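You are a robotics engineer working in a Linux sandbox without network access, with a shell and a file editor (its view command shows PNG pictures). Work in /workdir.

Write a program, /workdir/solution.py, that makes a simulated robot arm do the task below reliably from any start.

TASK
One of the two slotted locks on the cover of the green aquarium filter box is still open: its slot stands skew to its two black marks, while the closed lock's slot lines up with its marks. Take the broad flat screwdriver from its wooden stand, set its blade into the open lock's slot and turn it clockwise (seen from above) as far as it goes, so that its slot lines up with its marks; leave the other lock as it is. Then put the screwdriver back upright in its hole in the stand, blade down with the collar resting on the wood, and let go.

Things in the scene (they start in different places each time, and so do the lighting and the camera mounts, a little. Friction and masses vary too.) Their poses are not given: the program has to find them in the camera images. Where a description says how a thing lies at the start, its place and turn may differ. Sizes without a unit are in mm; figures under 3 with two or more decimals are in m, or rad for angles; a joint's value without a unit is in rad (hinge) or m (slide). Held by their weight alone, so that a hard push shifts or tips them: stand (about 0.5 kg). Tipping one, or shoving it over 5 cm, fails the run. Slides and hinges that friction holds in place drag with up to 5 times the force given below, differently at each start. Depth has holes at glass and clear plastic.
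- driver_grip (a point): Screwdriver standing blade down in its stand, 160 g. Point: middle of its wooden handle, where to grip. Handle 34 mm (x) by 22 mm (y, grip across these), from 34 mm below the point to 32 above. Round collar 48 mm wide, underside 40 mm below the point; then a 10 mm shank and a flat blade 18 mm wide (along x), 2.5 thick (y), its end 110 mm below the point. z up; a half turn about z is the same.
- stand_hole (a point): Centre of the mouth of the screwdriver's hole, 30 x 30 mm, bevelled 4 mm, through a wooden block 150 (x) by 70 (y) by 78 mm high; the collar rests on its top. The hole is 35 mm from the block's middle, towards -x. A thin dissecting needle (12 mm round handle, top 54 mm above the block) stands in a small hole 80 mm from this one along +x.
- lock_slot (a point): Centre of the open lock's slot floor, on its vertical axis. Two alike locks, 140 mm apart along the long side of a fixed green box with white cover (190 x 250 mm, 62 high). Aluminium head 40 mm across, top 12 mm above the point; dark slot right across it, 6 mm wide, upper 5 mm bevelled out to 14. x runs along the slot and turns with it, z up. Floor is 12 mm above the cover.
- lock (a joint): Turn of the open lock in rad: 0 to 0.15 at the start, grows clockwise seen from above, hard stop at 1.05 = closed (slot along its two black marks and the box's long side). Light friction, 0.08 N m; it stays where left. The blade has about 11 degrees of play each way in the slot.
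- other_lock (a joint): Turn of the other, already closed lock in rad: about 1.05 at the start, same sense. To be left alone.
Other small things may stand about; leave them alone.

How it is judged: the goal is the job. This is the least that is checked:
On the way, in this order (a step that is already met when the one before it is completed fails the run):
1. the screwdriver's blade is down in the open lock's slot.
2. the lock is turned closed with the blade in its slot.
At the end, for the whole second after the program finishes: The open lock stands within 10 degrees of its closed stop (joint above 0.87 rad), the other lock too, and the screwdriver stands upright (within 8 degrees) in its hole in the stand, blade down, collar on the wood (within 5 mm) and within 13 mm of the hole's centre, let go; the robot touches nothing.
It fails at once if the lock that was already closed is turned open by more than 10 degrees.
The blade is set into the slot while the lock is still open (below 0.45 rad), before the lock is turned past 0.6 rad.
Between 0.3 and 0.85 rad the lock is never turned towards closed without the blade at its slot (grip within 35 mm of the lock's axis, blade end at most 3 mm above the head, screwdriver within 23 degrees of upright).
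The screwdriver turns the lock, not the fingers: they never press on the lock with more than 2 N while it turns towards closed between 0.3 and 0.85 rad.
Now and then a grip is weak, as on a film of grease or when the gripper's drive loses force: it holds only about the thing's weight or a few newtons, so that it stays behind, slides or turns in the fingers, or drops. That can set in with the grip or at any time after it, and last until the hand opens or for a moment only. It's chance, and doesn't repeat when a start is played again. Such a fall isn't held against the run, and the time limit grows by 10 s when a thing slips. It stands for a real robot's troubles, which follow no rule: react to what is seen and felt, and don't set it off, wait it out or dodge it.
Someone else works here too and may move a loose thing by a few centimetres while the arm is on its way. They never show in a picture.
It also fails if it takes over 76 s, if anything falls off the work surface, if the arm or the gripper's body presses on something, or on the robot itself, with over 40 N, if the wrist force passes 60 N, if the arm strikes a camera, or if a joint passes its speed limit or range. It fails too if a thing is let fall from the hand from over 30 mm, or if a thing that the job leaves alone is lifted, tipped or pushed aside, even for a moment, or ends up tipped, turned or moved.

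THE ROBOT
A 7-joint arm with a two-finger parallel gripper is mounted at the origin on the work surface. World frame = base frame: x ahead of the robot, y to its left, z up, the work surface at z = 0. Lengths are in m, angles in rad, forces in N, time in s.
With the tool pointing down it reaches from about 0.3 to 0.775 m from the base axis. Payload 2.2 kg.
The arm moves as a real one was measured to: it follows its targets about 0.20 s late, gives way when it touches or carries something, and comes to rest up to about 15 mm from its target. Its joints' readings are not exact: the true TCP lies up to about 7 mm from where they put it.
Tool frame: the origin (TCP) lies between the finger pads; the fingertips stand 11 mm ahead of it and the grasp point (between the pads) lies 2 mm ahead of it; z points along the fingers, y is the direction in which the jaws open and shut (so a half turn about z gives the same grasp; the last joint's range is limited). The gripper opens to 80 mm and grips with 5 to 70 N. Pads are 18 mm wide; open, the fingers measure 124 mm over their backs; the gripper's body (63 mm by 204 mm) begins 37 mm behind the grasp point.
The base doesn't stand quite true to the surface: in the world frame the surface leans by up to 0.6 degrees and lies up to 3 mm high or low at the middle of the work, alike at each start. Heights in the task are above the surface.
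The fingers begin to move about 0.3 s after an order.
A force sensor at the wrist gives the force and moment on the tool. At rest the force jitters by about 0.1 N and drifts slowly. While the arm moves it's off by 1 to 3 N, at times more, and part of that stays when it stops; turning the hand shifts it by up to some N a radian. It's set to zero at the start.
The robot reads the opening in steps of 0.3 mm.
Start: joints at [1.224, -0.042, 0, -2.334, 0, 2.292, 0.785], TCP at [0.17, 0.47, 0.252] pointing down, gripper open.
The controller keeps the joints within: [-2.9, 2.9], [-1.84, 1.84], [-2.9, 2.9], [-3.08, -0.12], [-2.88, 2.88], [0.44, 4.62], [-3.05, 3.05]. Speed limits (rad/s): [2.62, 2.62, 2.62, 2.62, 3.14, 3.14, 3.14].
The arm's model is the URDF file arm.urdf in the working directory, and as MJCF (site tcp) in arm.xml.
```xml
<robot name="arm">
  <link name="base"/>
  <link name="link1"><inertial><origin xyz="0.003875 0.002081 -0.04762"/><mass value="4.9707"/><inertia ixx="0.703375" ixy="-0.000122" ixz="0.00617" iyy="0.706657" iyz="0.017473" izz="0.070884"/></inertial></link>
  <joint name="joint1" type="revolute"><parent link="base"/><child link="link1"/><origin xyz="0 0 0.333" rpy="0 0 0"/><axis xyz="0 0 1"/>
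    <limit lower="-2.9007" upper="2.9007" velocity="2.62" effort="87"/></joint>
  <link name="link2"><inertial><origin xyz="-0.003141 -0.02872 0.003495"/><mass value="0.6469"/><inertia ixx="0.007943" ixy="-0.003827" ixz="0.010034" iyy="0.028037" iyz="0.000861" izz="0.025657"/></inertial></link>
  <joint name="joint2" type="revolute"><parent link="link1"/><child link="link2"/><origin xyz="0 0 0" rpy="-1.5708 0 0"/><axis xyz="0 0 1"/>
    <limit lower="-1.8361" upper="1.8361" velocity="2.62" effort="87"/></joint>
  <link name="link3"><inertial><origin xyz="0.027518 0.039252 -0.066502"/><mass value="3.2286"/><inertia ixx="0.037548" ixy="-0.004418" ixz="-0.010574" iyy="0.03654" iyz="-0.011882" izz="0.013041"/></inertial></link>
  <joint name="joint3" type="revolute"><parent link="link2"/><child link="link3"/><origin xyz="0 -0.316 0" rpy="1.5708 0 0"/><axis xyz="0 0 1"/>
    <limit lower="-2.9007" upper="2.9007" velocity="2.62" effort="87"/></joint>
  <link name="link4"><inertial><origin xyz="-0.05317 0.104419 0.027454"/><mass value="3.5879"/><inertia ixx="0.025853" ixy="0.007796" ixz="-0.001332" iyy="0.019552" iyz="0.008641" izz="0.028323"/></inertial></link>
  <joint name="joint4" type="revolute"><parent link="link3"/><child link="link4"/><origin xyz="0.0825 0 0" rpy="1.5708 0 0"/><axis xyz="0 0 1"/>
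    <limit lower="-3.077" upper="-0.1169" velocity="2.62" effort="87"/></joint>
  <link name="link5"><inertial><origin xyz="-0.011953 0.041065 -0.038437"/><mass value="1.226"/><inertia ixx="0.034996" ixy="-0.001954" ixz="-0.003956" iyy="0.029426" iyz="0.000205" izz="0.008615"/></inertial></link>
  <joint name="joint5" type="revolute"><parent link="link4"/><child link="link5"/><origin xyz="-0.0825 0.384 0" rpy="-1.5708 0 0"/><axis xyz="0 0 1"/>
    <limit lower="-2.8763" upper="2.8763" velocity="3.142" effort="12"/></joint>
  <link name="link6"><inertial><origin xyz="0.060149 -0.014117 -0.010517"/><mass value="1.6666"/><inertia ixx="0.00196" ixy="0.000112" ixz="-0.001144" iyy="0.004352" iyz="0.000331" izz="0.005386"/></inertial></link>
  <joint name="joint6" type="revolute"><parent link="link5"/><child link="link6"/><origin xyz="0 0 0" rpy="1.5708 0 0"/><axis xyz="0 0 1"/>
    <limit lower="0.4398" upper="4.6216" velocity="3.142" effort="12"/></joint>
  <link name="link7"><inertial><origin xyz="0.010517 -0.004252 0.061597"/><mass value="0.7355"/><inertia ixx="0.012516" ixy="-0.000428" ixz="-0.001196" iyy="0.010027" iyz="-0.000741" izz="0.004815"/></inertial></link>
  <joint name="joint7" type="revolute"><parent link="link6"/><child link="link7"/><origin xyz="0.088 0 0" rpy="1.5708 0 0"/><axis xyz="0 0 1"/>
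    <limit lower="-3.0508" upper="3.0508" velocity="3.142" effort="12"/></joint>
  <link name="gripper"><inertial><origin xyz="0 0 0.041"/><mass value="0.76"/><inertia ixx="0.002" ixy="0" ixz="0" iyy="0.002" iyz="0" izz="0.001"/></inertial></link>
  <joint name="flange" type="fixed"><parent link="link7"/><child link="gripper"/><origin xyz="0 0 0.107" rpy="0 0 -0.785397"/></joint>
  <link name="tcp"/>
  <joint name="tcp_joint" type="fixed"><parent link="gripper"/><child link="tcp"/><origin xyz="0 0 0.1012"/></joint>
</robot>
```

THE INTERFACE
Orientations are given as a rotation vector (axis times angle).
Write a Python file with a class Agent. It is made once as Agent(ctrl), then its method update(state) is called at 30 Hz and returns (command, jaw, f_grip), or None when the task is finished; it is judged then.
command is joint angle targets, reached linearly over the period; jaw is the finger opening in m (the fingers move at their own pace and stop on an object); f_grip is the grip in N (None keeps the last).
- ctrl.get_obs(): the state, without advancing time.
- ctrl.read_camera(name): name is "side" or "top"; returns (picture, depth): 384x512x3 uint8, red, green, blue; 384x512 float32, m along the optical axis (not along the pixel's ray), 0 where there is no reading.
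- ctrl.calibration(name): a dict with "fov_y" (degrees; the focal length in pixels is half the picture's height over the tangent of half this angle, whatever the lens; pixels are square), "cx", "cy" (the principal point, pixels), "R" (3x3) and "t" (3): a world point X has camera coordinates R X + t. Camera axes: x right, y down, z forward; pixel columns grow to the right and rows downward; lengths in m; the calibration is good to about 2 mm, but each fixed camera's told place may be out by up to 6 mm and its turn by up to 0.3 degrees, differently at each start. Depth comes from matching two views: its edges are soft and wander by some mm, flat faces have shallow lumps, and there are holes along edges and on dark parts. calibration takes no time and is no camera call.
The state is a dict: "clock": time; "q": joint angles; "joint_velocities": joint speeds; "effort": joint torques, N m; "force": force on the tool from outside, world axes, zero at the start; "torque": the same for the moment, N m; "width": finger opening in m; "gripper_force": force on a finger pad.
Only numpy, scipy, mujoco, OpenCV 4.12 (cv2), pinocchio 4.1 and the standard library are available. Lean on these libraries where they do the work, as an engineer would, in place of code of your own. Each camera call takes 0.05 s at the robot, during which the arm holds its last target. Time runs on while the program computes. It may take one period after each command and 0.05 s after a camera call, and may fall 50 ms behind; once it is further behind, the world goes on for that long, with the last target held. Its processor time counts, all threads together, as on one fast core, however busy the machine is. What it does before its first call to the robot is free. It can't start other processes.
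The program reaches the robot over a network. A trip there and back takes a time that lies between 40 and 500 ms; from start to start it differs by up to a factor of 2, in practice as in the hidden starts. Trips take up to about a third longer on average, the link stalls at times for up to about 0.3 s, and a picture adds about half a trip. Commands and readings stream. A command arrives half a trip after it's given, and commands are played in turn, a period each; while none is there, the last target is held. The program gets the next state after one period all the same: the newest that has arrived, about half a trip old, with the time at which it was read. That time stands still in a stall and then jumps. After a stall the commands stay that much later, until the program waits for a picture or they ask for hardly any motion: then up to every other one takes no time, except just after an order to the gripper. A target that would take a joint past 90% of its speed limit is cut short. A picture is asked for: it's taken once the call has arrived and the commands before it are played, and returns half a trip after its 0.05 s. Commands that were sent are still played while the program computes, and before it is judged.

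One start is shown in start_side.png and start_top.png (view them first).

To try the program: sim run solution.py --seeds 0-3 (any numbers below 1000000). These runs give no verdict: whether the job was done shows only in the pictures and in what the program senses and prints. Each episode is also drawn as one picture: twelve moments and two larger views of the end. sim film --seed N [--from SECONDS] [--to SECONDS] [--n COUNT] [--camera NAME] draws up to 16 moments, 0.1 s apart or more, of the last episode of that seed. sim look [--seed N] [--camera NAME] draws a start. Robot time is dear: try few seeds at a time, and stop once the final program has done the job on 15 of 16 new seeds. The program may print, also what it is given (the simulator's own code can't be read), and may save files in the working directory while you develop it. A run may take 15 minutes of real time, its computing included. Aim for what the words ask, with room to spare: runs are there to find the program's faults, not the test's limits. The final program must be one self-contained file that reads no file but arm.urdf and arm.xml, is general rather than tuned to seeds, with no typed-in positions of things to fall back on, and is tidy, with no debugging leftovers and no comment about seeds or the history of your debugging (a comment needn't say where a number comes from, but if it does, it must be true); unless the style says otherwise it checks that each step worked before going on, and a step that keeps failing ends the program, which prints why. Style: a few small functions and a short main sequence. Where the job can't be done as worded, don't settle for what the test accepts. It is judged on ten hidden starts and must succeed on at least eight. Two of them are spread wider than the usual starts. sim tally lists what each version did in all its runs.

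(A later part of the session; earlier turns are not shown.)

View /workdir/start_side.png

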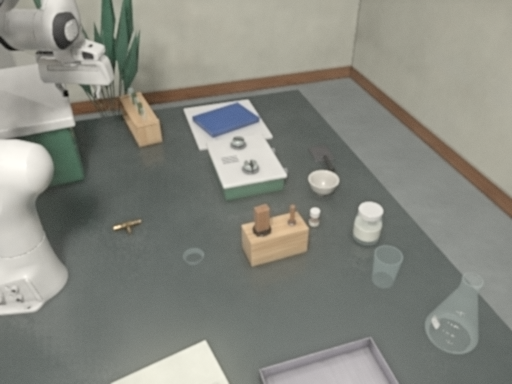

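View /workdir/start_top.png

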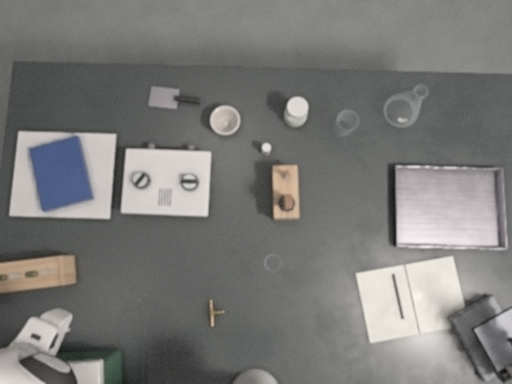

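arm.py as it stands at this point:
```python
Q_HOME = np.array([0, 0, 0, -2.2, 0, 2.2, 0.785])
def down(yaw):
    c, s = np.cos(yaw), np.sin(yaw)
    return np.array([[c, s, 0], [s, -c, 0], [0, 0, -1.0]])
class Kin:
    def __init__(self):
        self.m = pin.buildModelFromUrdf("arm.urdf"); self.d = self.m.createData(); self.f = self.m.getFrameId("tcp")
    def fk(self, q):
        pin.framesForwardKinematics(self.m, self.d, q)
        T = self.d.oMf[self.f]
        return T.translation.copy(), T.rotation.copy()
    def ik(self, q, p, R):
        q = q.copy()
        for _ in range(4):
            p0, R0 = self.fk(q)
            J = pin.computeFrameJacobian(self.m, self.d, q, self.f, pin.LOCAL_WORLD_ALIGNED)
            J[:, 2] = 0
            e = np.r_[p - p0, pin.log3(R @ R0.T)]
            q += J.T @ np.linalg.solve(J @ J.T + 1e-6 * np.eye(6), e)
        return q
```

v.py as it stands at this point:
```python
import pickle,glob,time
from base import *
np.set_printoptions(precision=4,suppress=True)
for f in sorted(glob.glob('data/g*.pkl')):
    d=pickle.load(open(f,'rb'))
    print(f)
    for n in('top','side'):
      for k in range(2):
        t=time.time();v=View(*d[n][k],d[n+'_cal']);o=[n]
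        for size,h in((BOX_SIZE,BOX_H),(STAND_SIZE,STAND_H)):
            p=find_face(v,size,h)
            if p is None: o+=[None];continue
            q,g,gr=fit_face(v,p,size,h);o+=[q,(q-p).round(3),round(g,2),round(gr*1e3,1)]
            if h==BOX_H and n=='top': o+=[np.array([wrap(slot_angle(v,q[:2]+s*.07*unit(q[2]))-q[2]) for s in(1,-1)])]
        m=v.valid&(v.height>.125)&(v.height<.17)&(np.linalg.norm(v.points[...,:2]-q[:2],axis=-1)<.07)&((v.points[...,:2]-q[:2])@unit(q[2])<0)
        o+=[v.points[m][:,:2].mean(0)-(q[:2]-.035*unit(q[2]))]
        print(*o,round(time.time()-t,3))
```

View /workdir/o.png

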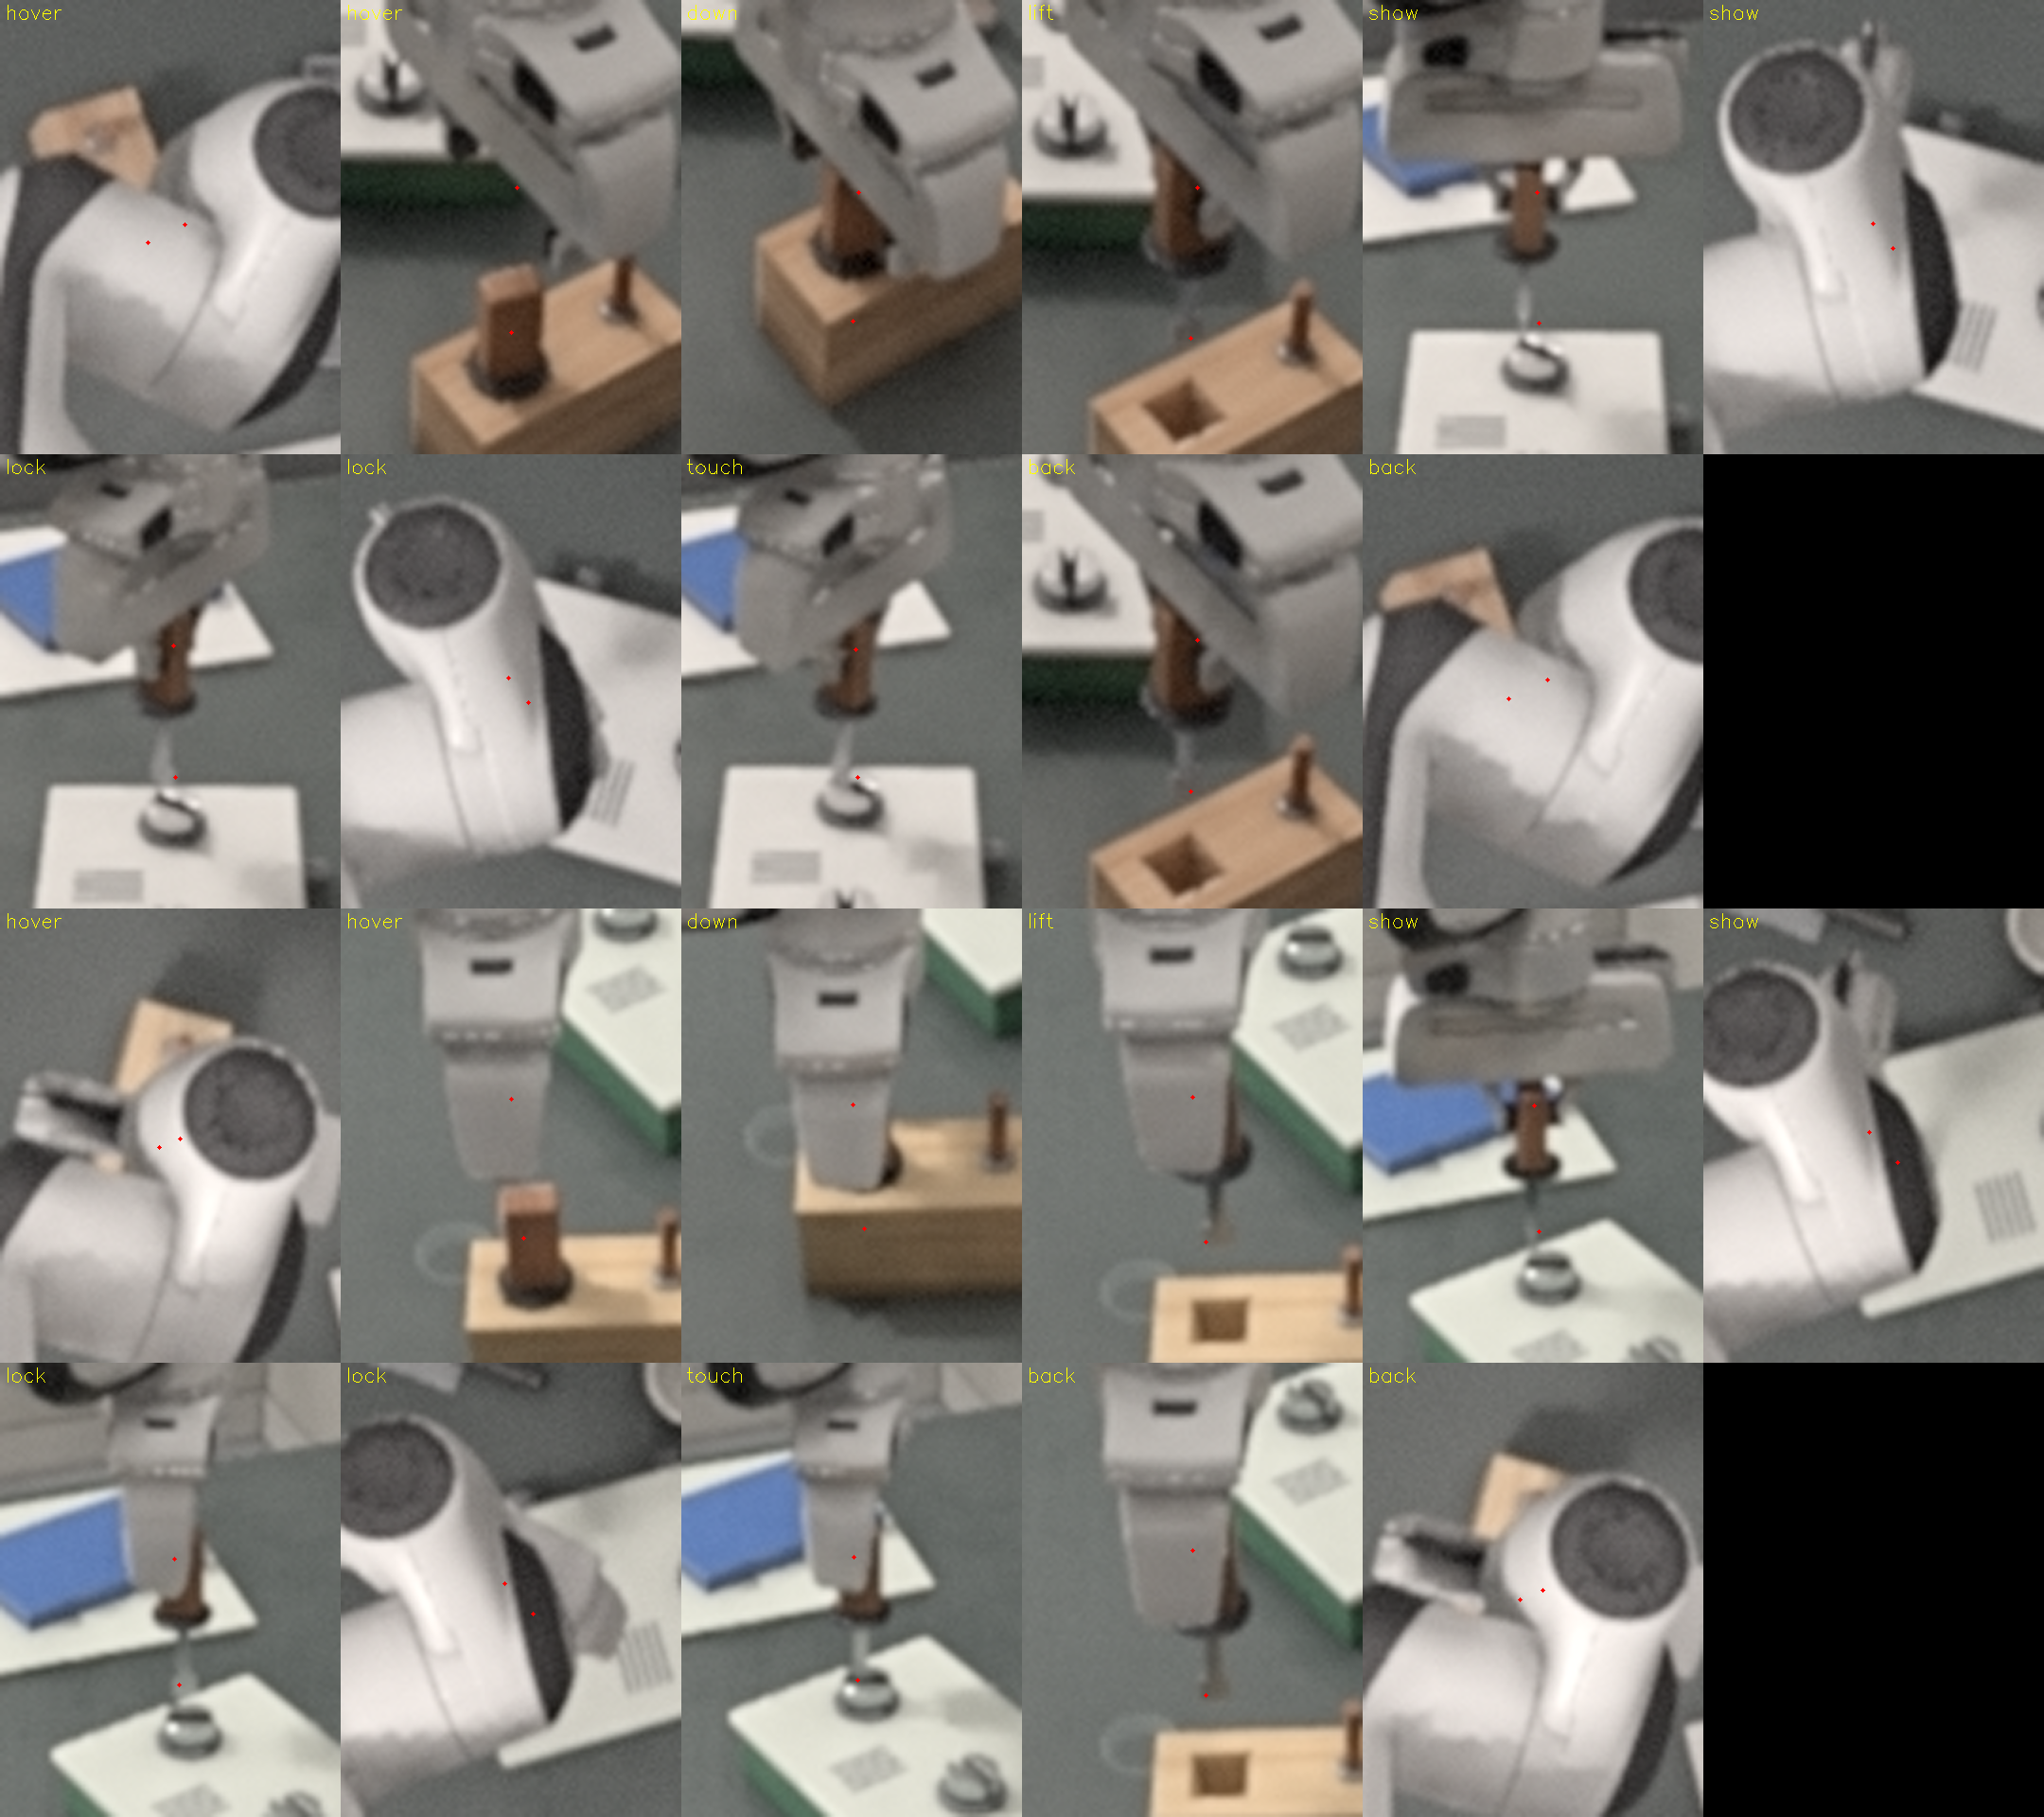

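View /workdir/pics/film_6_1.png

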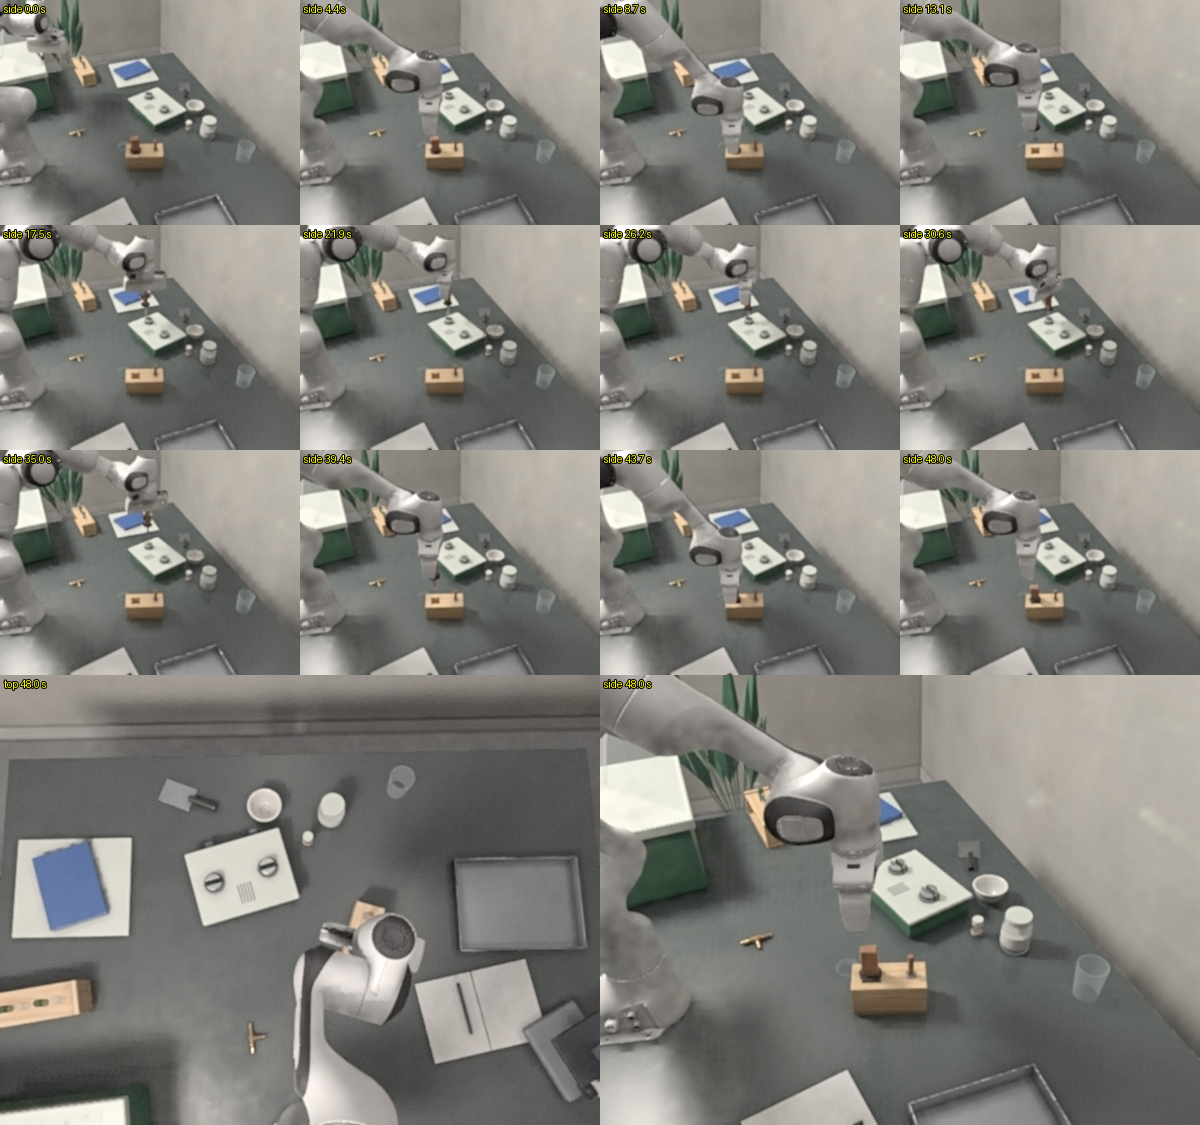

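```bash
cd /workdir; cat > v3.py <<'E'
import pickle,numpy as np
np.set_printoptions(precision=4,suppress=True,linewidth=200)
for f in ('data/ex_2166.pkl','data/ex_2165.pkl'):
    log,_=pickle.load(open(f,'rb'))
    q=np.array([s['q'] for s in log]);c=np.array([s['cmd'] for s in log]);v=np.array([s['joint_velocities'] for s in log]);F=np.array([np.linalg.norm(s['force']) for s in log]);t=np.array([s['clock'] for s in log])
    print(np.percentile(np.diff(t),[1,10,50,90,99]))
    for j in range(7):
        best=None
        for L in range(0,12):
            e=np.roll(c[:,j],L)-q[:,j];m=(abs(v[:,j])>.008)&(abs(v[:,j])<.25)&(F<3);m[:12]=0
            if m.sum()<10: continue
            A=np.c_[np.sign(v[m,j]),v[m,j],np.ones(m.sum())];w=np.linalg.lstsq(A,e[m],rcond=None)[0];r=(e[m]-A@w).std()
            if best is None or r<best[0]:best=(round(r,4),L,w,m.sum())
        print(j,best)
    for i in range(0,len(log)-1):
        if log[i]['tag']!=log[i+1]['tag']: print(log[i]['tag'],(c[i]-q[i])*1e3)
E
python v3.py
```

```text
[0.     0.0167 0.0333 0.0417 0.2167]
0 (np.float64(0.0068), 11, array([ 0.0099,  0.0225, -0.0036]), np.int64(84))
1 (np.float64(0.0124), 10, array([ 0.0152,  0.0932, -0.0083]), np.int64(392))
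2 (np.float64(0.0058), 0, array([ 0.0014, -0.0753,  0.0032]), np.int64(63))
3 (np.float64(0.0142), 9, array([0.0066, 0.2853, 0.002 ]), np.int64(277))
4 None
5 (np.float64(0.0074), 9, array([ 0.0256,  0.0625, -0.0072]), np.int64(324))
6 (np.float64(0.0103), 11, array([ 0.0171,  0.0297, -0.0016]), np.int64(95))
hover [-16.2138  18.0607  11.302   31.0347  -0.051  -28.138  -12.4538]
down [-15.5879  -1.9608  11.3336 -11.5147  -0.0854  20.6411 -12.0328]
close [-15.4586  -1.9768  11.3155 -11.4148  -0.1004  19.579  -12.0339]
lift [-15.7833 -13.1566  11.2961  11.3758  -0.0415 -30.9085 -12.4345]
show [11.1085 11.8314 -7.7393 26.2711 -0.0339 -3.0378 17.6212]
lock [  2.0638   8.3951  -6.3442  18.3312  -0.0402   1.1667 -19.24  ]
touch [  2.087   25.1427  -4.4794  -3.2081  -0.0495  41.0096 -18.9077]
up [  2.0754 -57.7745  -4.4799  35.0324  -0.0373 -88.6835 -17.8924]
back [-12.2712  11.5519   6.0748  28.0062  -0.049  -17.1777 -20.1992]
put [-12.0864  10.7543   5.9423  -2.4326  -0.0851  19.3449 -20.121 ]
[0.0083 0.025  0.0333 0.0417 0.0826]
0 (np.float64(0.0032), 7, array([ 0.01  ,  0.0646, -0.    ]), np.int64(85))
1 (np.float64(0.0071), 9, array([ 0.0133,  0.0958, -0.0047]), np.int64(378))
2 (np.float64(0.0037), 0, array([-0.0017,  0.053 ,  0.0021]), np.int64(56))
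3 (np.float64(0.0135), 7, array([0.0094, 0.1859, 0.0033]), np.int64(303))
4 None
5 (np.float64(0.007), 8, array([ 0.0224,  0.1118, -0.0027]), np.int64(361))
6 (np.float64(0.0055), 7, array([0.0184, 0.0685, 0.0008]), np.int64(125))
hover [-13.8237  18.618   10.7198  19.9701   0.005    1.1806  12.4589]
down [-14.0691  -5.249   10.7185 -13.3603  -0.0577  22.0671  12.0761]
close [-13.3463  -5.2367  10.7224 -13.1457  -0.0471  21.67    12.0629]
lift [-13.9764 -17.1254  10.7076  12.0833   0.0129 -30.9067  11.4047]
show [  9.4321  14.1789  -5.85    36.5763  -0.0608 -25.5091  17.9201]
lock [  1.4452  12.0612  -5.2862  30.4841  -0.0593 -21.1164 -18.7211]
touch [  1.4369  24.6331  -4.8347   2.3428  -0.0894  38.3104 -18.7119]
turn [ 1.4284 18.245  -3.1169  2.1462 -0.0828 -7.4839 66.7293]
unturn [  1.4252  18.2564  -3.1429   2.1569  -0.0649  -7.4919 -64.5951]
up [  1.4354 -32.9663  -3.5376  13.7711  -0.046  -48.0494  -2.0656]
back [-14.0569 -28.5539   6.525  -19.9066   0.0069  15.259  -21.4758]
put [-13.8423   9.985    6.4502  -2.6295  -0.0585  22.0833 -21.2905]
```

```bash
cd /workdir; cat > solution.py <<'E'
"""Close the open lock of the filter box with the screwdriver, then put the screwdriver back.

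The cameras find the box, the slot and the stand; touch settles the last millimetres.
Every motion is a generator that yields one command per control period.
"""
from collections import deque

import cv2
import numpy as np
import pinocchio as pin
from scipy import ndimage, optimize

cv2.setNumThreads(1)

DT = 1 / 30
UP = np.array([0.0, 0.0, 1.0])

# Sizes of the things; heights are above the work surface.
BOX_SIZE, BOX_H = (0.250, 0.190), 0.062
LOCK_OFFSET, HEAD_H, SLOT_DEPTH = 0.070, 0.086, 0.012
STAND_SIZE, STAND_H, HOLE_OFFSET = (0.150, 0.070), 0.078, 0.035
COLLAR_RADIUS, COLLAR_TO_TIP, HANDLE_H = 0.024, 0.070, 0.150
SEATED_H = STAND_H - COLLAR_TO_TIP  # of the blade's end, in the stand
CARRY_H = 0.145                     # of the blade's end, clear of the needle

# The arm.
REACH = 0.107  # from the TCP to the blade's end, with the handle against the palm
STICTION = np.array([0.009, 0.011, 0.0, 0.010, 0.0, 0.021, 0.016])  # dead band of each joint, rad
LAG = 10       # periods from a command to the reading that shows it
OPEN, GRIP = 0.080, 70.0
PRESS, STOP_TORQUE = 4.0, 0.75


class Failed(Exception):
    """A step did not work."""


class Dropped(Failed):
    """The screwdriver has left the fingers."""


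def unit(angle):
    return np.array([np.cos(angle), np.sin(angle)])


def wrap(angle):
    """The angle of an undirected line, within a quarter turn of zero."""
    return (angle + np.pi / 2) % np.pi - np.pi / 2


# ---------------------------------------------------------------- seeing

class View:
    """One picture, with each pixel's place and its height above the work surface."""

    def __init__(self, ctrl, name, plane=None):
        picture, depth = ctrl.read_camera(name)
        cal = ctrl.calibration(name)
        self.R, self.t = np.array(cal["R"]), np.array(cal["t"])
        self.focal = depth.shape[0] / 2 / np.tan(np.radians(cal["fov_y"]) / 2)
        self.centre = np.array([cal["cx"], cal["cy"]])
        self.eye = -self.R.T @ self.t
        red, green, blue = cv2.split(picture.astype(np.float32))
        self.grey = (red + green + blue) / 3
        self.brown = (red - blue) / (3 * self.grey + 10)
        v, u = np.indices(depth.shape)
        rays = np.dstack([(u - cal["cx"]) / self.focal, (v - cal["cy"]) / self.focal, np.ones(depth.shape)])
        points = (rays * np.where(depth > 0, depth, np.nan)[..., None] - self.t) @ self.R
        self.xy = points[..., :2]
        self.in_reach = (np.hypot(points[..., 0], points[..., 1]) < 0.85) & (points[..., 0] > 0.15)
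        self.plane = fit_plane(points[self.in_reach][::7]) if plane is None else plane
        self.height = points[..., 2] - self.surface(self.xy)

    def surface(self, xy):
        return xy @ self.plane[:2] + self.plane[2]

    def sample(self, image, xy, height):
        """The image's values where it shows the places xy at the given height."""
        p = np.concatenate([xy, (self.surface(xy) + height)[..., None]], -1) @ self.R.T + self.t
        uv = self.focal * p[..., :2] / p[..., 2:] + self.centre
        return ndimage.map_coordinates(image, [uv[..., 1], uv[..., 0]], order=1, mode="nearest")


def fit_plane(points):
    points = points[abs(points[:, 2]) < 0.025]
    A, keep = np.c_[points[:, :2], np.ones(len(points))], slice(None)
    for _ in range(5):
        plane = np.linalg.lstsq(A[keep], points[keep, 2], rcond=None)[0]
        miss = points[:, 2] - A @ plane
        keep = abs(miss) < 2 * miss[keep].std()
    return plane


def grid(centre, radius, cell):
    steps = cell * np.arange(-round(radius / cell), round(radius / cell) + 1)
    return np.dstack(np.meshgrid(steps, steps)) + centre


def match_face(view, size, height, near, radius, yaws):
    """Rough pose (x, y, yaw) of a level rectangle, from depth; hidden parts count for nothing."""
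    cell, margin = 0.005, 0.02
    half = np.array(size) / 2
    evidence = 1.0 * (abs(view.height - height) < 0.011) - (view.height < height - 0.02)
    local = grid(0, np.hypot(*half) + margin, cell)
    places = grid(near, radius + local.max(), cell)
    seen = view.sample(evidence, places, height).astype(np.float32)
    found = []
    for yaw in yaws:
        out = (abs(local @ np.c_[unit(yaw), unit(yaw + np.pi / 2)]) - half).max(-1)
        shape = (2.0 * (out < 0) - (out < margin)).astype(np.float32)
        _, score, _, (i, j) = cv2.minMaxLoc(cv2.matchTemplate(seen, shape, cv2.TM_CCORR))
        found.append((score, *places[j + len(local) // 2, i + len(local) // 2], yaw))
    return np.array(max(found)[1:])


def snap(view, pose, outline, normals, height, spans):
    """Move an outline onto the edges that darken along its normals; returns the pose and the share that fits."""
    turn = outline[:, 0] * normals[:, 1] - outline[:, 1] * normals[:, 0]
    J = np.c_[normals, turn]
    for span in spans:
        axes = np.array([unit(pose[2]), unit(pose[2] + np.pi / 2)])
        steps = np.arange(-span, span, 0.0005)
        across = pose[:2] + (outline[:, None] + normals[:, None] * steps[:, None]) @ axes
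        fall = -ndimage.gaussian_filter1d(view.sample(view.grey, across, height), 2, order=1)
        edge, weight = steps[fall.argmax(1)], np.clip(fall.max(1) / 2, 0, 1)
        shift = optimize.least_squares(lambda d: weight * (J @ d - edge), np.zeros(3),
                                       lambda d: weight[:, None] * J, loss="cauchy", f_scale=0.002).x
        pose = pose + [*(shift[:2] @ axes), shift[2]]
    return pose, np.mean((abs(J @ shift - edge) < 0.004) & (weight > 0.3))


def find_face(view, size, height, near, radius, yaws):
    """Pose (x, y, yaw) of a block's bright top face, or None."""
    normals = np.repeat([[1.0, 0], [0, 1], [-1, 0], [0, -1]], 15, axis=0)
    along = np.tile(np.linspace(-0.85, 0.85, 15), 4)[:, None] * normals[:, ::-1]
    outline = (normals + along) * size / 2
    pose = match_face(view, size, height, near, radius, yaws)
    pose, share = snap(view, pose, outline, normals, height, (0.014, 0.006))
    return pose if share > 0.45 else None


def find_handle(view):
    """Place of the upright screwdriver's brown handle, or None."""
    labels, n = ndimage.label(view.in_reach & (abs(view.height - HANDLE_H) < 0.02) & (view.brown > 0.07))
    sizes = np.bincount(labels.ravel())[1:]
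    if n == 0 or sizes.max() < 25:
        return None
    return view.xy[labels == sizes.argmax() + 1].mean(0)


def slot_angle(view, centre):
    """Direction of the darkest line across a lock's head."""
    angles = np.radians(np.arange(180))
    lines = centre + unit(angles).T[:, None] * np.linspace(-0.016, 0.016, 17)[:, None]
    shade = view.sample(view.grey, lines, HEAD_H - SLOT_DEPTH / 3).mean(1)
    return angles[ndimage.gaussian_filter1d(shade, 6, mode="wrap").argmin()]


def hole_of(stand):
    return stand[:2] - HOLE_OFFSET * unit(stand[2])


class Scene:
    """Where the things are: the mean of what the two cameras show."""

    def __init__(self, ctrl):
        self.ctrl = ctrl
        self.top, self.side = top, side = View(ctrl, "top"), View(ctrl, "side")
        any_yaw = np.radians(np.arange(0, 180, 5))
        box = find_face(top, BOX_SIZE, BOX_H, (0.45, 0), 0.5, any_yaw)
        handle = find_handle(top)
        if box is None or handle is None:
            raise Failed("cannot see the box and the screwdriver")
        stand = find_face(top, STAND_SIZE, STAND_H, handle, 0.05, any_yaw)
        side_box = find_face(side, BOX_SIZE, BOX_H, box[:2], 0.03, [box[2]])
        if stand is None or side_box is None:
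            raise Failed("cannot see the stand, or the box from the side")
        stand[2] += np.pi * ((handle - stand[:2]) @ unit(stand[2]) > 0)
        self.side_shift = (side_box - box)[:2] / 2  # from the mean to the side camera's world
        self.stand = stand + [*self.side_shift, 0]
        locks = [box[:2] + k * LOCK_OFFSET * unit(box[2]) for k in (1, -1)]
        skews = [wrap(slot_angle(top, lock) - box[2]) for lock in locks]
        self.top_lock, self.skew = locks[np.argmax(skews)], max(skews)
        self.lock, self.closed_yaw = self.top_lock + self.side_shift, box[2]
        if self.skew < 0.5:
            raise Failed("neither lock looks open")

    def at(self, xy, height):
        return np.array([*xy, (self.top.surface(xy) + self.side.surface(xy)) / 2 + height])

    def stand_moved(self):
        """Find the stand again, from the side, where the arm hides little of it."""
        view = View(self.ctrl, "side", self.side.plane)
        stand = find_face(view, STAND_SIZE, STAND_H, self.stand[:2] + self.side_shift, 0.08,
                          self.stand[2] + np.radians(np.arange(-40, 41, 5)))
        if stand is None:
            raise Failed("cannot see the stand")
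        before, self.stand = self.stand, stand - [*self.side_shift, 0]
        print("stand", before, self.stand) #DBG
        return np.linalg.norm(hole_of(self.stand) - hole_of(before)) > 0.008

    def lock_closed(self):
        """Measure the lock's skew again, unless the arm hides it."""
        view = View(self.ctrl, "top", self.top.plane)
        if view.sample(1.0 * (view.height > HANDLE_H), grid(self.top_lock, 0.025, 0.005), HEAD_H).any():
            return None
        self.skew = wrap(slot_angle(view, self.top_lock) - self.closed_yaw)
        print("skew", self.skew) #DBG
        return self.skew < 0.12


# ---------------------------------------------------------------- moving

class Arm:
    """Steers the point where the held blade ends, with the hand pointing down."""

    def __init__(self, state):
        self.model = pin.buildModelFromUrdf("arm.urdf")
        self.data, self.tcp = self.model.createData(), self.model.getFrameId("tcp")
        self.state, self.q = state, np.array(state["q"])
        self.goal, self.yaw = self.tip(), self.true_yaw()
        self.past = deque([self.goal.copy()] * LAG, LAG)
        self.trim, self.heading = np.zeros(3), np.zeros(7)
        self.forces, self.zero = deque([np.zeros(3)], 3), np.zeros(3)
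        self.jaw, self.holding = OPEN, False

    def frame(self, q):
        pin.framesForwardKinematics(self.model, self.data, np.array(q))
        return self.data.oMf[self.tcp]

    def tip(self):
        return self.frame(self.state["q"]).act(REACH * UP)

    def true_yaw(self):
        q = self.state["q"]
        rough = q[0] + q[2] + np.pi / 4 - q[6]
        x = self.frame(q).rotation[:, 0]
        return rough + wrap(np.arctan2(x[1], x[0]) - rough)

    def force(self):
        return np.mean(self.forces, axis=0) - self.zero

    def solve(self):
        """Joint angles for the goal; joint 3 stays put, which keeps the elbow up."""
        R = pin.rpy.rpyToMatrix(np.pi, 0, self.yaw)
        place, q = self.goal + self.trim - REACH * R[:, 2], self.q.copy()
        for _ in range(3):
            now = self.frame(q)
            error = np.r_[place - now.translation, pin.log3(R @ now.rotation.T)]
            J = pin.computeFrameJacobian(self.model, self.data, q, self.tcp, pin.LOCAL_WORLD_ALIGNED)
            J[:, 2] = 0
            q += J.T @ np.linalg.solve(J @ J.T + 1e-4 * np.eye(6), error)
        return q

    def step(self, trim=(1, 1, 1)):
        """One period: lead each joint by its dead band, and trim away the error left on resting axes."""
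        q = self.solve()
        self.heading = np.clip(self.heading + (q - self.q) / 0.002, -1, 1)
        self.q, clock = q, self.state["clock"]
        self.past.append(self.goal.copy())
        self.state = yield q + STICTION * self.heading, self.jaw, GRIP
        self.forces.append(self.state["force"])
        if self.state["clock"] > clock:
            resting = np.ptp(self.past, axis=0) < 0.004
            error = np.clip(self.past[0] - self.tip(), -0.008, 0.008)
            self.trim += 1.8 * DT * error * resting * trim * (abs(error) > 0.0005)
        if self.holding and self.state["width"] < 0.015:
            self.holding = False
            raise Dropped("the screwdriver slipped out of the fingers")

    def wait(self, seconds, trim=(1, 1, 1)):
        for _ in range(round(seconds / DT)):
            yield from self.step(trim)

    def move(self, goal, yaw=None, speed=0.3, trim=(0, 0, 0)):
        start, start_yaw = self.goal, self.yaw
        turn = 0 if yaw is None else yaw - start_yaw
        n = round((0.45 + max(np.linalg.norm(goal - start) / speed, abs(turn) / 1.4)) / DT)
        for u in np.arange(1, n + 1) / n:
            u = u ** 3 * (10 - 15 * u + 6 * u * u)
            self.goal, self.yaw = start + u * (goal - start), start_yaw + u * turn
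            yield from self.step(trim)

    def rise(self, z):
        yield from self.move(np.array([*self.goal[:2], max(z, self.goal[2])]), speed=0.2)

    def settle(self):
        """Come to rest on the goal in free air, and zero the force there."""
        yield from self.wait(0.4)
        for _ in range(36):
            if np.linalg.norm(self.goal - self.tip()) < 0.0015:
                break
            yield from self.step()
        self.zero = np.mean(self.forces, axis=0)

    def give_way(self):
        """Shift the goal with any sideways force that is clear of the sensor's error."""
        side = self.force() * [1, 1, 0]
        self.goal = self.goal + 0.003 * DT * side * max(0, 1 - 1.2 / (np.linalg.norm(side) + 1e-9))

    def press(self, slow_below, lowest):
        """Go down until something carries the hand; returns that height, or None if nothing does."""
        steady = 0
        while steady < 15:
            load = self.force()[2]
            if load > PRESS:
                steady += 1
            elif self.goal[2] > lowest - 0.015:
                steady = max(steady - 2, 0)
                self.goal = self.goal - UP * DT * (0.02 if self.goal[2] < slow_below else 0.045)
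            else:
                return None
            if load > PRESS / 2:
                self.give_way()
            yield from self.step((load < PRESS / 2) * np.array([1, 1, 0]))
        return self.tip()[2]

    def relax(self):
        """Stop pushing."""
        yield from self.move(self.tip())

    def set_jaw(self, jaw):
        self.jaw, self.holding = jaw, False
        widths = deque([np.inf], 6)
        for _ in range(60):
            yield from self.step((0, 0, 0))
            widths.append(self.state["width"])
            if widths[-1] > 0.07 if jaw else widths[-1] < 0.045 and np.ptp(widths) < 0.0005:
                break


def wrist_yaw(yaw, xy, near):
    """Of the hand's turns that match a line's direction, the one that puts joint 7 nearest to `near`."""
    best = np.arctan2(xy[1], xy[0]) + np.pi / 4 - near
    return best + wrap(yaw - best)


# ---------------------------------------------------------------- the job

def hover_over_stand(arm, scene, offset, height):
    """Stop above the hole, following the stand if it has been moved; returns the goal's place."""
    for _ in range(4):
        xy = hole_of(scene.stand) + offset
        yield from arm.move(scene.at(xy, height), wrist_yaw(scene.stand[2], xy, 0.4))
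        yield from arm.wait(0.2)
        if not scene.stand_moved():
            return hole_of(scene.stand) + offset
    raise Failed("the stand keeps moving")


def take(arm, scene):
    """Grip the handle with its end against the palm and lift it.

    Returns what the arm read at the seated screwdriver, less what the cameras said."""
    xy = yield from hover_over_stand(arm, scene, 0, SEATED_H + 0.085)
    seat = scene.at(xy, SEATED_H)
    yield from arm.move(seat + 0.065 * UP)
    yield from arm.settle()
    z = yield from arm.press(seat[2] + 0.015, seat[2] - 0.015)
    print("palm", z and z - seat[2]) #DBG
    if z is None or z > seat[2] + 0.015:
        raise Failed("the palm did not meet the handle's end")
    yield from arm.relax()
    yield from arm.set_jaw(0.0)
    print("width", arm.state["width"], arm.state["gripper_force"]) #DBG
    if not 0.018 < arm.state["width"] < 0.027:
        raise Failed("the fingers did not close across the handle")
    arm.holding = True
    error = np.array([*arm.tip()[:2], z]) - seat
    yield from arm.rise(seat[2] + error[2] + CARRY_H - SEATED_H)
    return error


def set_blade(arm, scene, error):
    """Lower the blade into the slot, stepping across the head until it goes in."""
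    yaw = wrist_yaw(scene.closed_yaw + scene.skew, scene.lock, -0.1)
    head = scene.at(scene.lock, HEAD_H + error[2])
    yield from arm.move(head + (CARRY_H - HEAD_H) * UP, yaw)
    yield from arm.move(head + 0.02 * UP)
    yield from arm.settle()
    View(scene.ctrl, "side") #DBG
    across = np.array([*unit(yaw + np.pi / 2), 0])
    for offset in (0, 0.008, -0.008, 0.016, -0.016, 0.004, -0.004):
        yield from arm.move(head + offset * across + 0.008 * UP)
        yield from arm.settle()
        z = yield from arm.press(np.inf, head[2] - SLOT_DEPTH - 0.005)
        print("touch", offset, z and z - head[2], (arm.tip() - head) @ across, arm.force(), arm.state["clock"]) #DBG
        if z is not None and abs(head[2] - SLOT_DEPTH - z) < 0.0055:
            return
        yield from arm.rise(max(head[2], arm.tip()[2]) + 0.008)
    raise Failed("the blade did not find the slot")


def turn_lock(arm, scene):
    """Turn clockwise to the hard stop, then unload the blade and lift it."""
    closed, zero = arm.yaw - scene.skew, arm.state["torque"][2]
    while arm.state["torque"][2] - zero < STOP_TORQUE and arm.yaw > closed - 0.65:
        arm.yaw -= DT * (0.55 if arm.yaw > closed - 0.15 else 0.2)
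        arm.goal = arm.goal - UP * DT * 0.01 * (arm.force()[2] < PRESS / 2)
        arm.give_way()
        yield from arm.step((0, 0, 0))
    stopped = arm.yaw > closed - 0.65 and arm.true_yaw() < closed - 0.1
    print("turn", stopped, arm.true_yaw() - closed, arm.force(), arm.tip()[:2] - scene.lock, arm.state["clock"]) #DBG
    yield from arm.move(arm.tip(), arm.true_yaw() + 0.2)
    yield from arm.rise(arm.goal[2] + CARRY_H - HEAD_H + SLOT_DEPTH)
    return stopped


def put_back(arm, scene, error):
    """Lower the blade into the hole until the collar rests on the wood, and let go."""
    xy = yield from hover_over_stand(arm, scene, error[:2], CARRY_H + error[2])
    seat = scene.at(xy, SEATED_H + error[2])
    along = np.array([*unit(arm.yaw), 0])
    for offset in (0, 0.012, -0.012, 0.024, -0.024):
        yield from arm.move(seat + offset * along + (COLLAR_TO_TIP + 0.02) * UP)
        yield from arm.settle()
        z = yield from arm.press(seat[2] + 0.015, seat[2] - 0.015)
        print("seat", offset, z and z - seat[2], arm.force(), arm.state["clock"]) #DBG
        if z is not None and z < seat[2] + 0.04:
            yield from arm.relax()
            yield from arm.set_jaw(OPEN)
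            yield from arm.rise(seat[2] + 0.11)
            return
        yield from arm.rise(seat[2] + COLLAR_TO_TIP + 0.02)
    raise Failed("the blade did not find the hole")


def job(ctrl, state):
    arm, scene = Arm(state), Scene(ctrl)
    print(scene.lock, scene.skew, scene.closed_yaw, scene.side_shift) #DBG
    error = yield from take(arm, scene)
    yield from set_blade(arm, scene, error)
    yield from turn_lock(arm, scene)
    yield from put_back(arm, scene, error)
    yield from arm.wait(0.3)
    scene.lock_closed()
    View(ctrl, "side") #DBG


class Agent:
    def __init__(self, ctrl):
        self.ctrl, self.steps = ctrl, None

    def update(self, state):
        try:
            if self.steps is None:
                self.steps = job(self.ctrl, state)
                return next(self.steps)
            return self.steps.send(state)
        except Failed as reason:
            print("giving up:", reason)
        except StopIteration:
            pass
        return None
E
cat > tail.py <<'E'

import pickle as _pk, os as _os, traceback as _tb
np.set_printoptions(precision=4, suppress=True, linewidth=200)
_A = Agent
class _C:
    def __init__(s, c): s.c, s.pics, s.st, s.tag = c, [], None, ''
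    def calibration(s, n): return s.c.calibration(n)
    def get_obs(s): return s.c.get_obs()
    def read_camera(s, n):
        a = s.c.read_camera(n)
        s.pics.append((n, '/'.join(f.name for f in _tb.extract_stack()[-5:-2]), a[0], a[1], s.c.calibration(n), dict(s.st))); return a
class Agent:
    def __init__(s, ctrl): s.c = _C(ctrl); s.a = _A(s.c); s.log = []; s.name = 'data/r_%d.pkl' % _os.getpid(); print(s.name)
    def update(s, st):
        s.c.st = st
        r = s.a.update(st)
        g, names = s.a.steps, []
        while g is not None and hasattr(g, 'gi_code'): names.append(g.gi_code.co_name); g = g.gi_yieldfrom
        if r is not None: s.log.append(dict(st, cmd=np.array(r[0]), jaw=r[1], tag='/'.join(names[1:-1])))
        if r is None or st['clock'] > 74 and len(s.log) % 60 == 0: _pk.dump((s.log, s.c.pics), open(s.name, 'wb'))
        return r
E
cat > off.py <<'E'
import pickle,glob,time
exec(open('solution.py').read())
np.set_printoptions(precision=4,suppress=True)
class C:
    def __init__(s,d):s.d=d
    def read_camera(s,n):return s.d[n][0]
    def calibration(s,n):return s.d[n+'_cal']
for f in sorted(glob.glob('data/g*.pkl')):
    t=time.time();s=Scene(C(pickle.load(open(f,'rb'))));print(s.lock,s.skew,s.closed_yaw,s.side_shift,time.time()-t);t=time.time();s.stand_moved();print(time.time()-t)
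E
python off.py && cat solution.py tail.py > dev.py && sim run dev.py --seeds 0-3
```

```text
[0.5372 0.3356] 0.9110622325770228 1.3229592099757188 [0.0011 0.0017] 3.658172369003296
stand [ 0.5427 -0.1171  0.3726] [ 0.5433 -0.1158  0.3746]
1.1836252212524414
[0.6065 0.2197] 0.9344814458924695 1.8405920647785143 [ 0.0025 -0.0059] 1.6193575859069824
stand [ 0.4708 -0.1475  5.9903] [ 0.4729 -0.1457  5.9889]
0.08352470397949219
[0.5723 0.1626] 0.9457812424522878 1.6198527579793767 [-0.      0.0001] 1.3162102699279785
stand [ 0.5141 -0.1874  6.115 ] [ 0.5153 -0.1847  6.1003]
0.0900733470916748
[0.568  0.1405] 0.974536081403917 1.2769386536687677 [-0.0038 -0.0048] 0.30116701126098633
stand [ 0.5539 -0.2465  0.2877] [ 0.5548 -0.2446  0.2888]
0.09277606010437012
seed 0: ran (13.74 s, 0.33 s of it while the program computed)
  peaks (forces smoothed over 0.04 s; joint_speed as a share of its limit): {'wrist_N': 8.17, 'joint_speed': 0.51}
  printed:
    data/r_4714.pkl
    [0.5681 0.141 ] 0.974536081403917 1.2769386536687677 [-0.0036 -0.0043]
    stand [ 0.554  -0.246   0.2877] [ 0.5549 -0.2455  0.278 ]
    palm -0.005344628143992634
    width 0.021759999999999998 68.9870608120691
    giving up: the screwdriver slipped out of the fingers
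seed 1: ran (37.13 s, 0.88 s of it while the program computed)
  peaks (forces smoothed over 0.04 s; joint_speed as a share of its limit): {'wrist_N': 11.65, 'joint_speed': 0.54}
  printed:
    data/r_4715.pkl
    [0.6074 0.22  ] 0.9344814458924695 1.8405920647785143 [ 0.0034 -0.0056]
    stand [ 0.4717 -0.1472  5.9903] [ 0.4716 -0.1459  5.9955]
    palm 0.004632891408344472
    width 0.021504 69.78053569793701
    touch 0 -0.006996806976221334 0.0026728945100698894 [-0.8644  0.5796  8.3483] 20.2167
    turn True -0.3633500363561124 [ 1.8625 -0.1567  7.5011] [0.0061 0.0031] 23.65
    stand [ 0.4716 -0.1459  5.9955] [ 0.4718 -0.1458  5.9869]
    seat 0 0.003782910863988005 [-1.3479 -0.0148  6.4374] 32.7333
    skew -0.007996350184468204
seed 2: ran (39.48 s, 0.49 s of it while the program computed)
  peaks (forces smoothed over 0.04 s; joint_speed as a share of its limit): {'wrist_N': 9.37, 'joint_speed': 0.46}
  printed:
    data/r_4718.pkl
    [0.5371 0.3355] 0.9110622325770228 1.3229592099757188 [0.001  0.0016]
    stand [ 0.5426 -0.1173  0.3726] [ 0.5434 -0.1157  0.3751]
    palm -0.0005761626002045387
    width 0.021759999999999998 69.10138110517437
    touch 0 -0.007351828119509934 -0.00060449365587104 [-2.0524 -1.1827  6.3729] 20.8417
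    turn True -0.4246051172308516 [-0.4495 -0.7057  2.2855] [ 0.0018 -0.004 ] 24.75
    stand [ 0.5434 -0.1157  0.3751] [ 0.5435 -0.1159  0.3773]
    seat 0 0.0049254890887700555 [-0.2043  2.2115 10.4587] 34.7
    skew -0.03141556349991492
seed 3: ran (49.49 s, 0.66 s of it while the program computed)
  peaks (forces smoothed over 0.04 s; joint_speed as a share of its limit): {'wrist_N': 9.24, 'joint_speed': 0.51}
  printed:
    data/r_4719.pkl
    [0.5723 0.1626] 0.9457812424522878 1.6198527579793767 [0.     0.0001]
    stand [ 0.5142 -0.1874  6.115 ] [ 0.5155 -0.1846  6.0887]
    palm 0.001599080022620528
    width 0.024319999999999998 60.1114196337403
    touch 0 -0.005675273781442822 -0.001273296373783003 [-0.3322  0.1595  6.8717] 20.2333
    touch 0.008 0.006237070828725086 0.011923030756904115 [ 0.8749 -1.9427  6.8597] 23.3667
    touch -0.008 0.006525730129759294 -0.011131004371566933 [-1.1816  1.3037  4.6169] 26.9
    touch 0.016 -0.00971982662718926 0.01773123313206348 [-2.5929 -0.4363  7.733 ] 31.3333
    turn False -0.5954156879784367 [-0.4663 -0.3699  5.1072] [-0.0101 -0.0192] 35.8333
    stand [ 0.5155 -0.1846  6.0887] [ 0.5153 -0.1849  6.1012]
    seat 0 0.004114467389287817 [-0.8741  1.6286  8.2866] 44.9333
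    skew 0.9457812424522878
seed 0 drawn, picture: /workdir/pics/film_10_0.png
seed 1 drawn, picture: /workdir/pics/film_10_1.png
seed 2 drawn, picture: /workdir/pics/film_10_2.png
seed 3 drawn, picture: /workdir/pics/film_10_3.png
4 run
```

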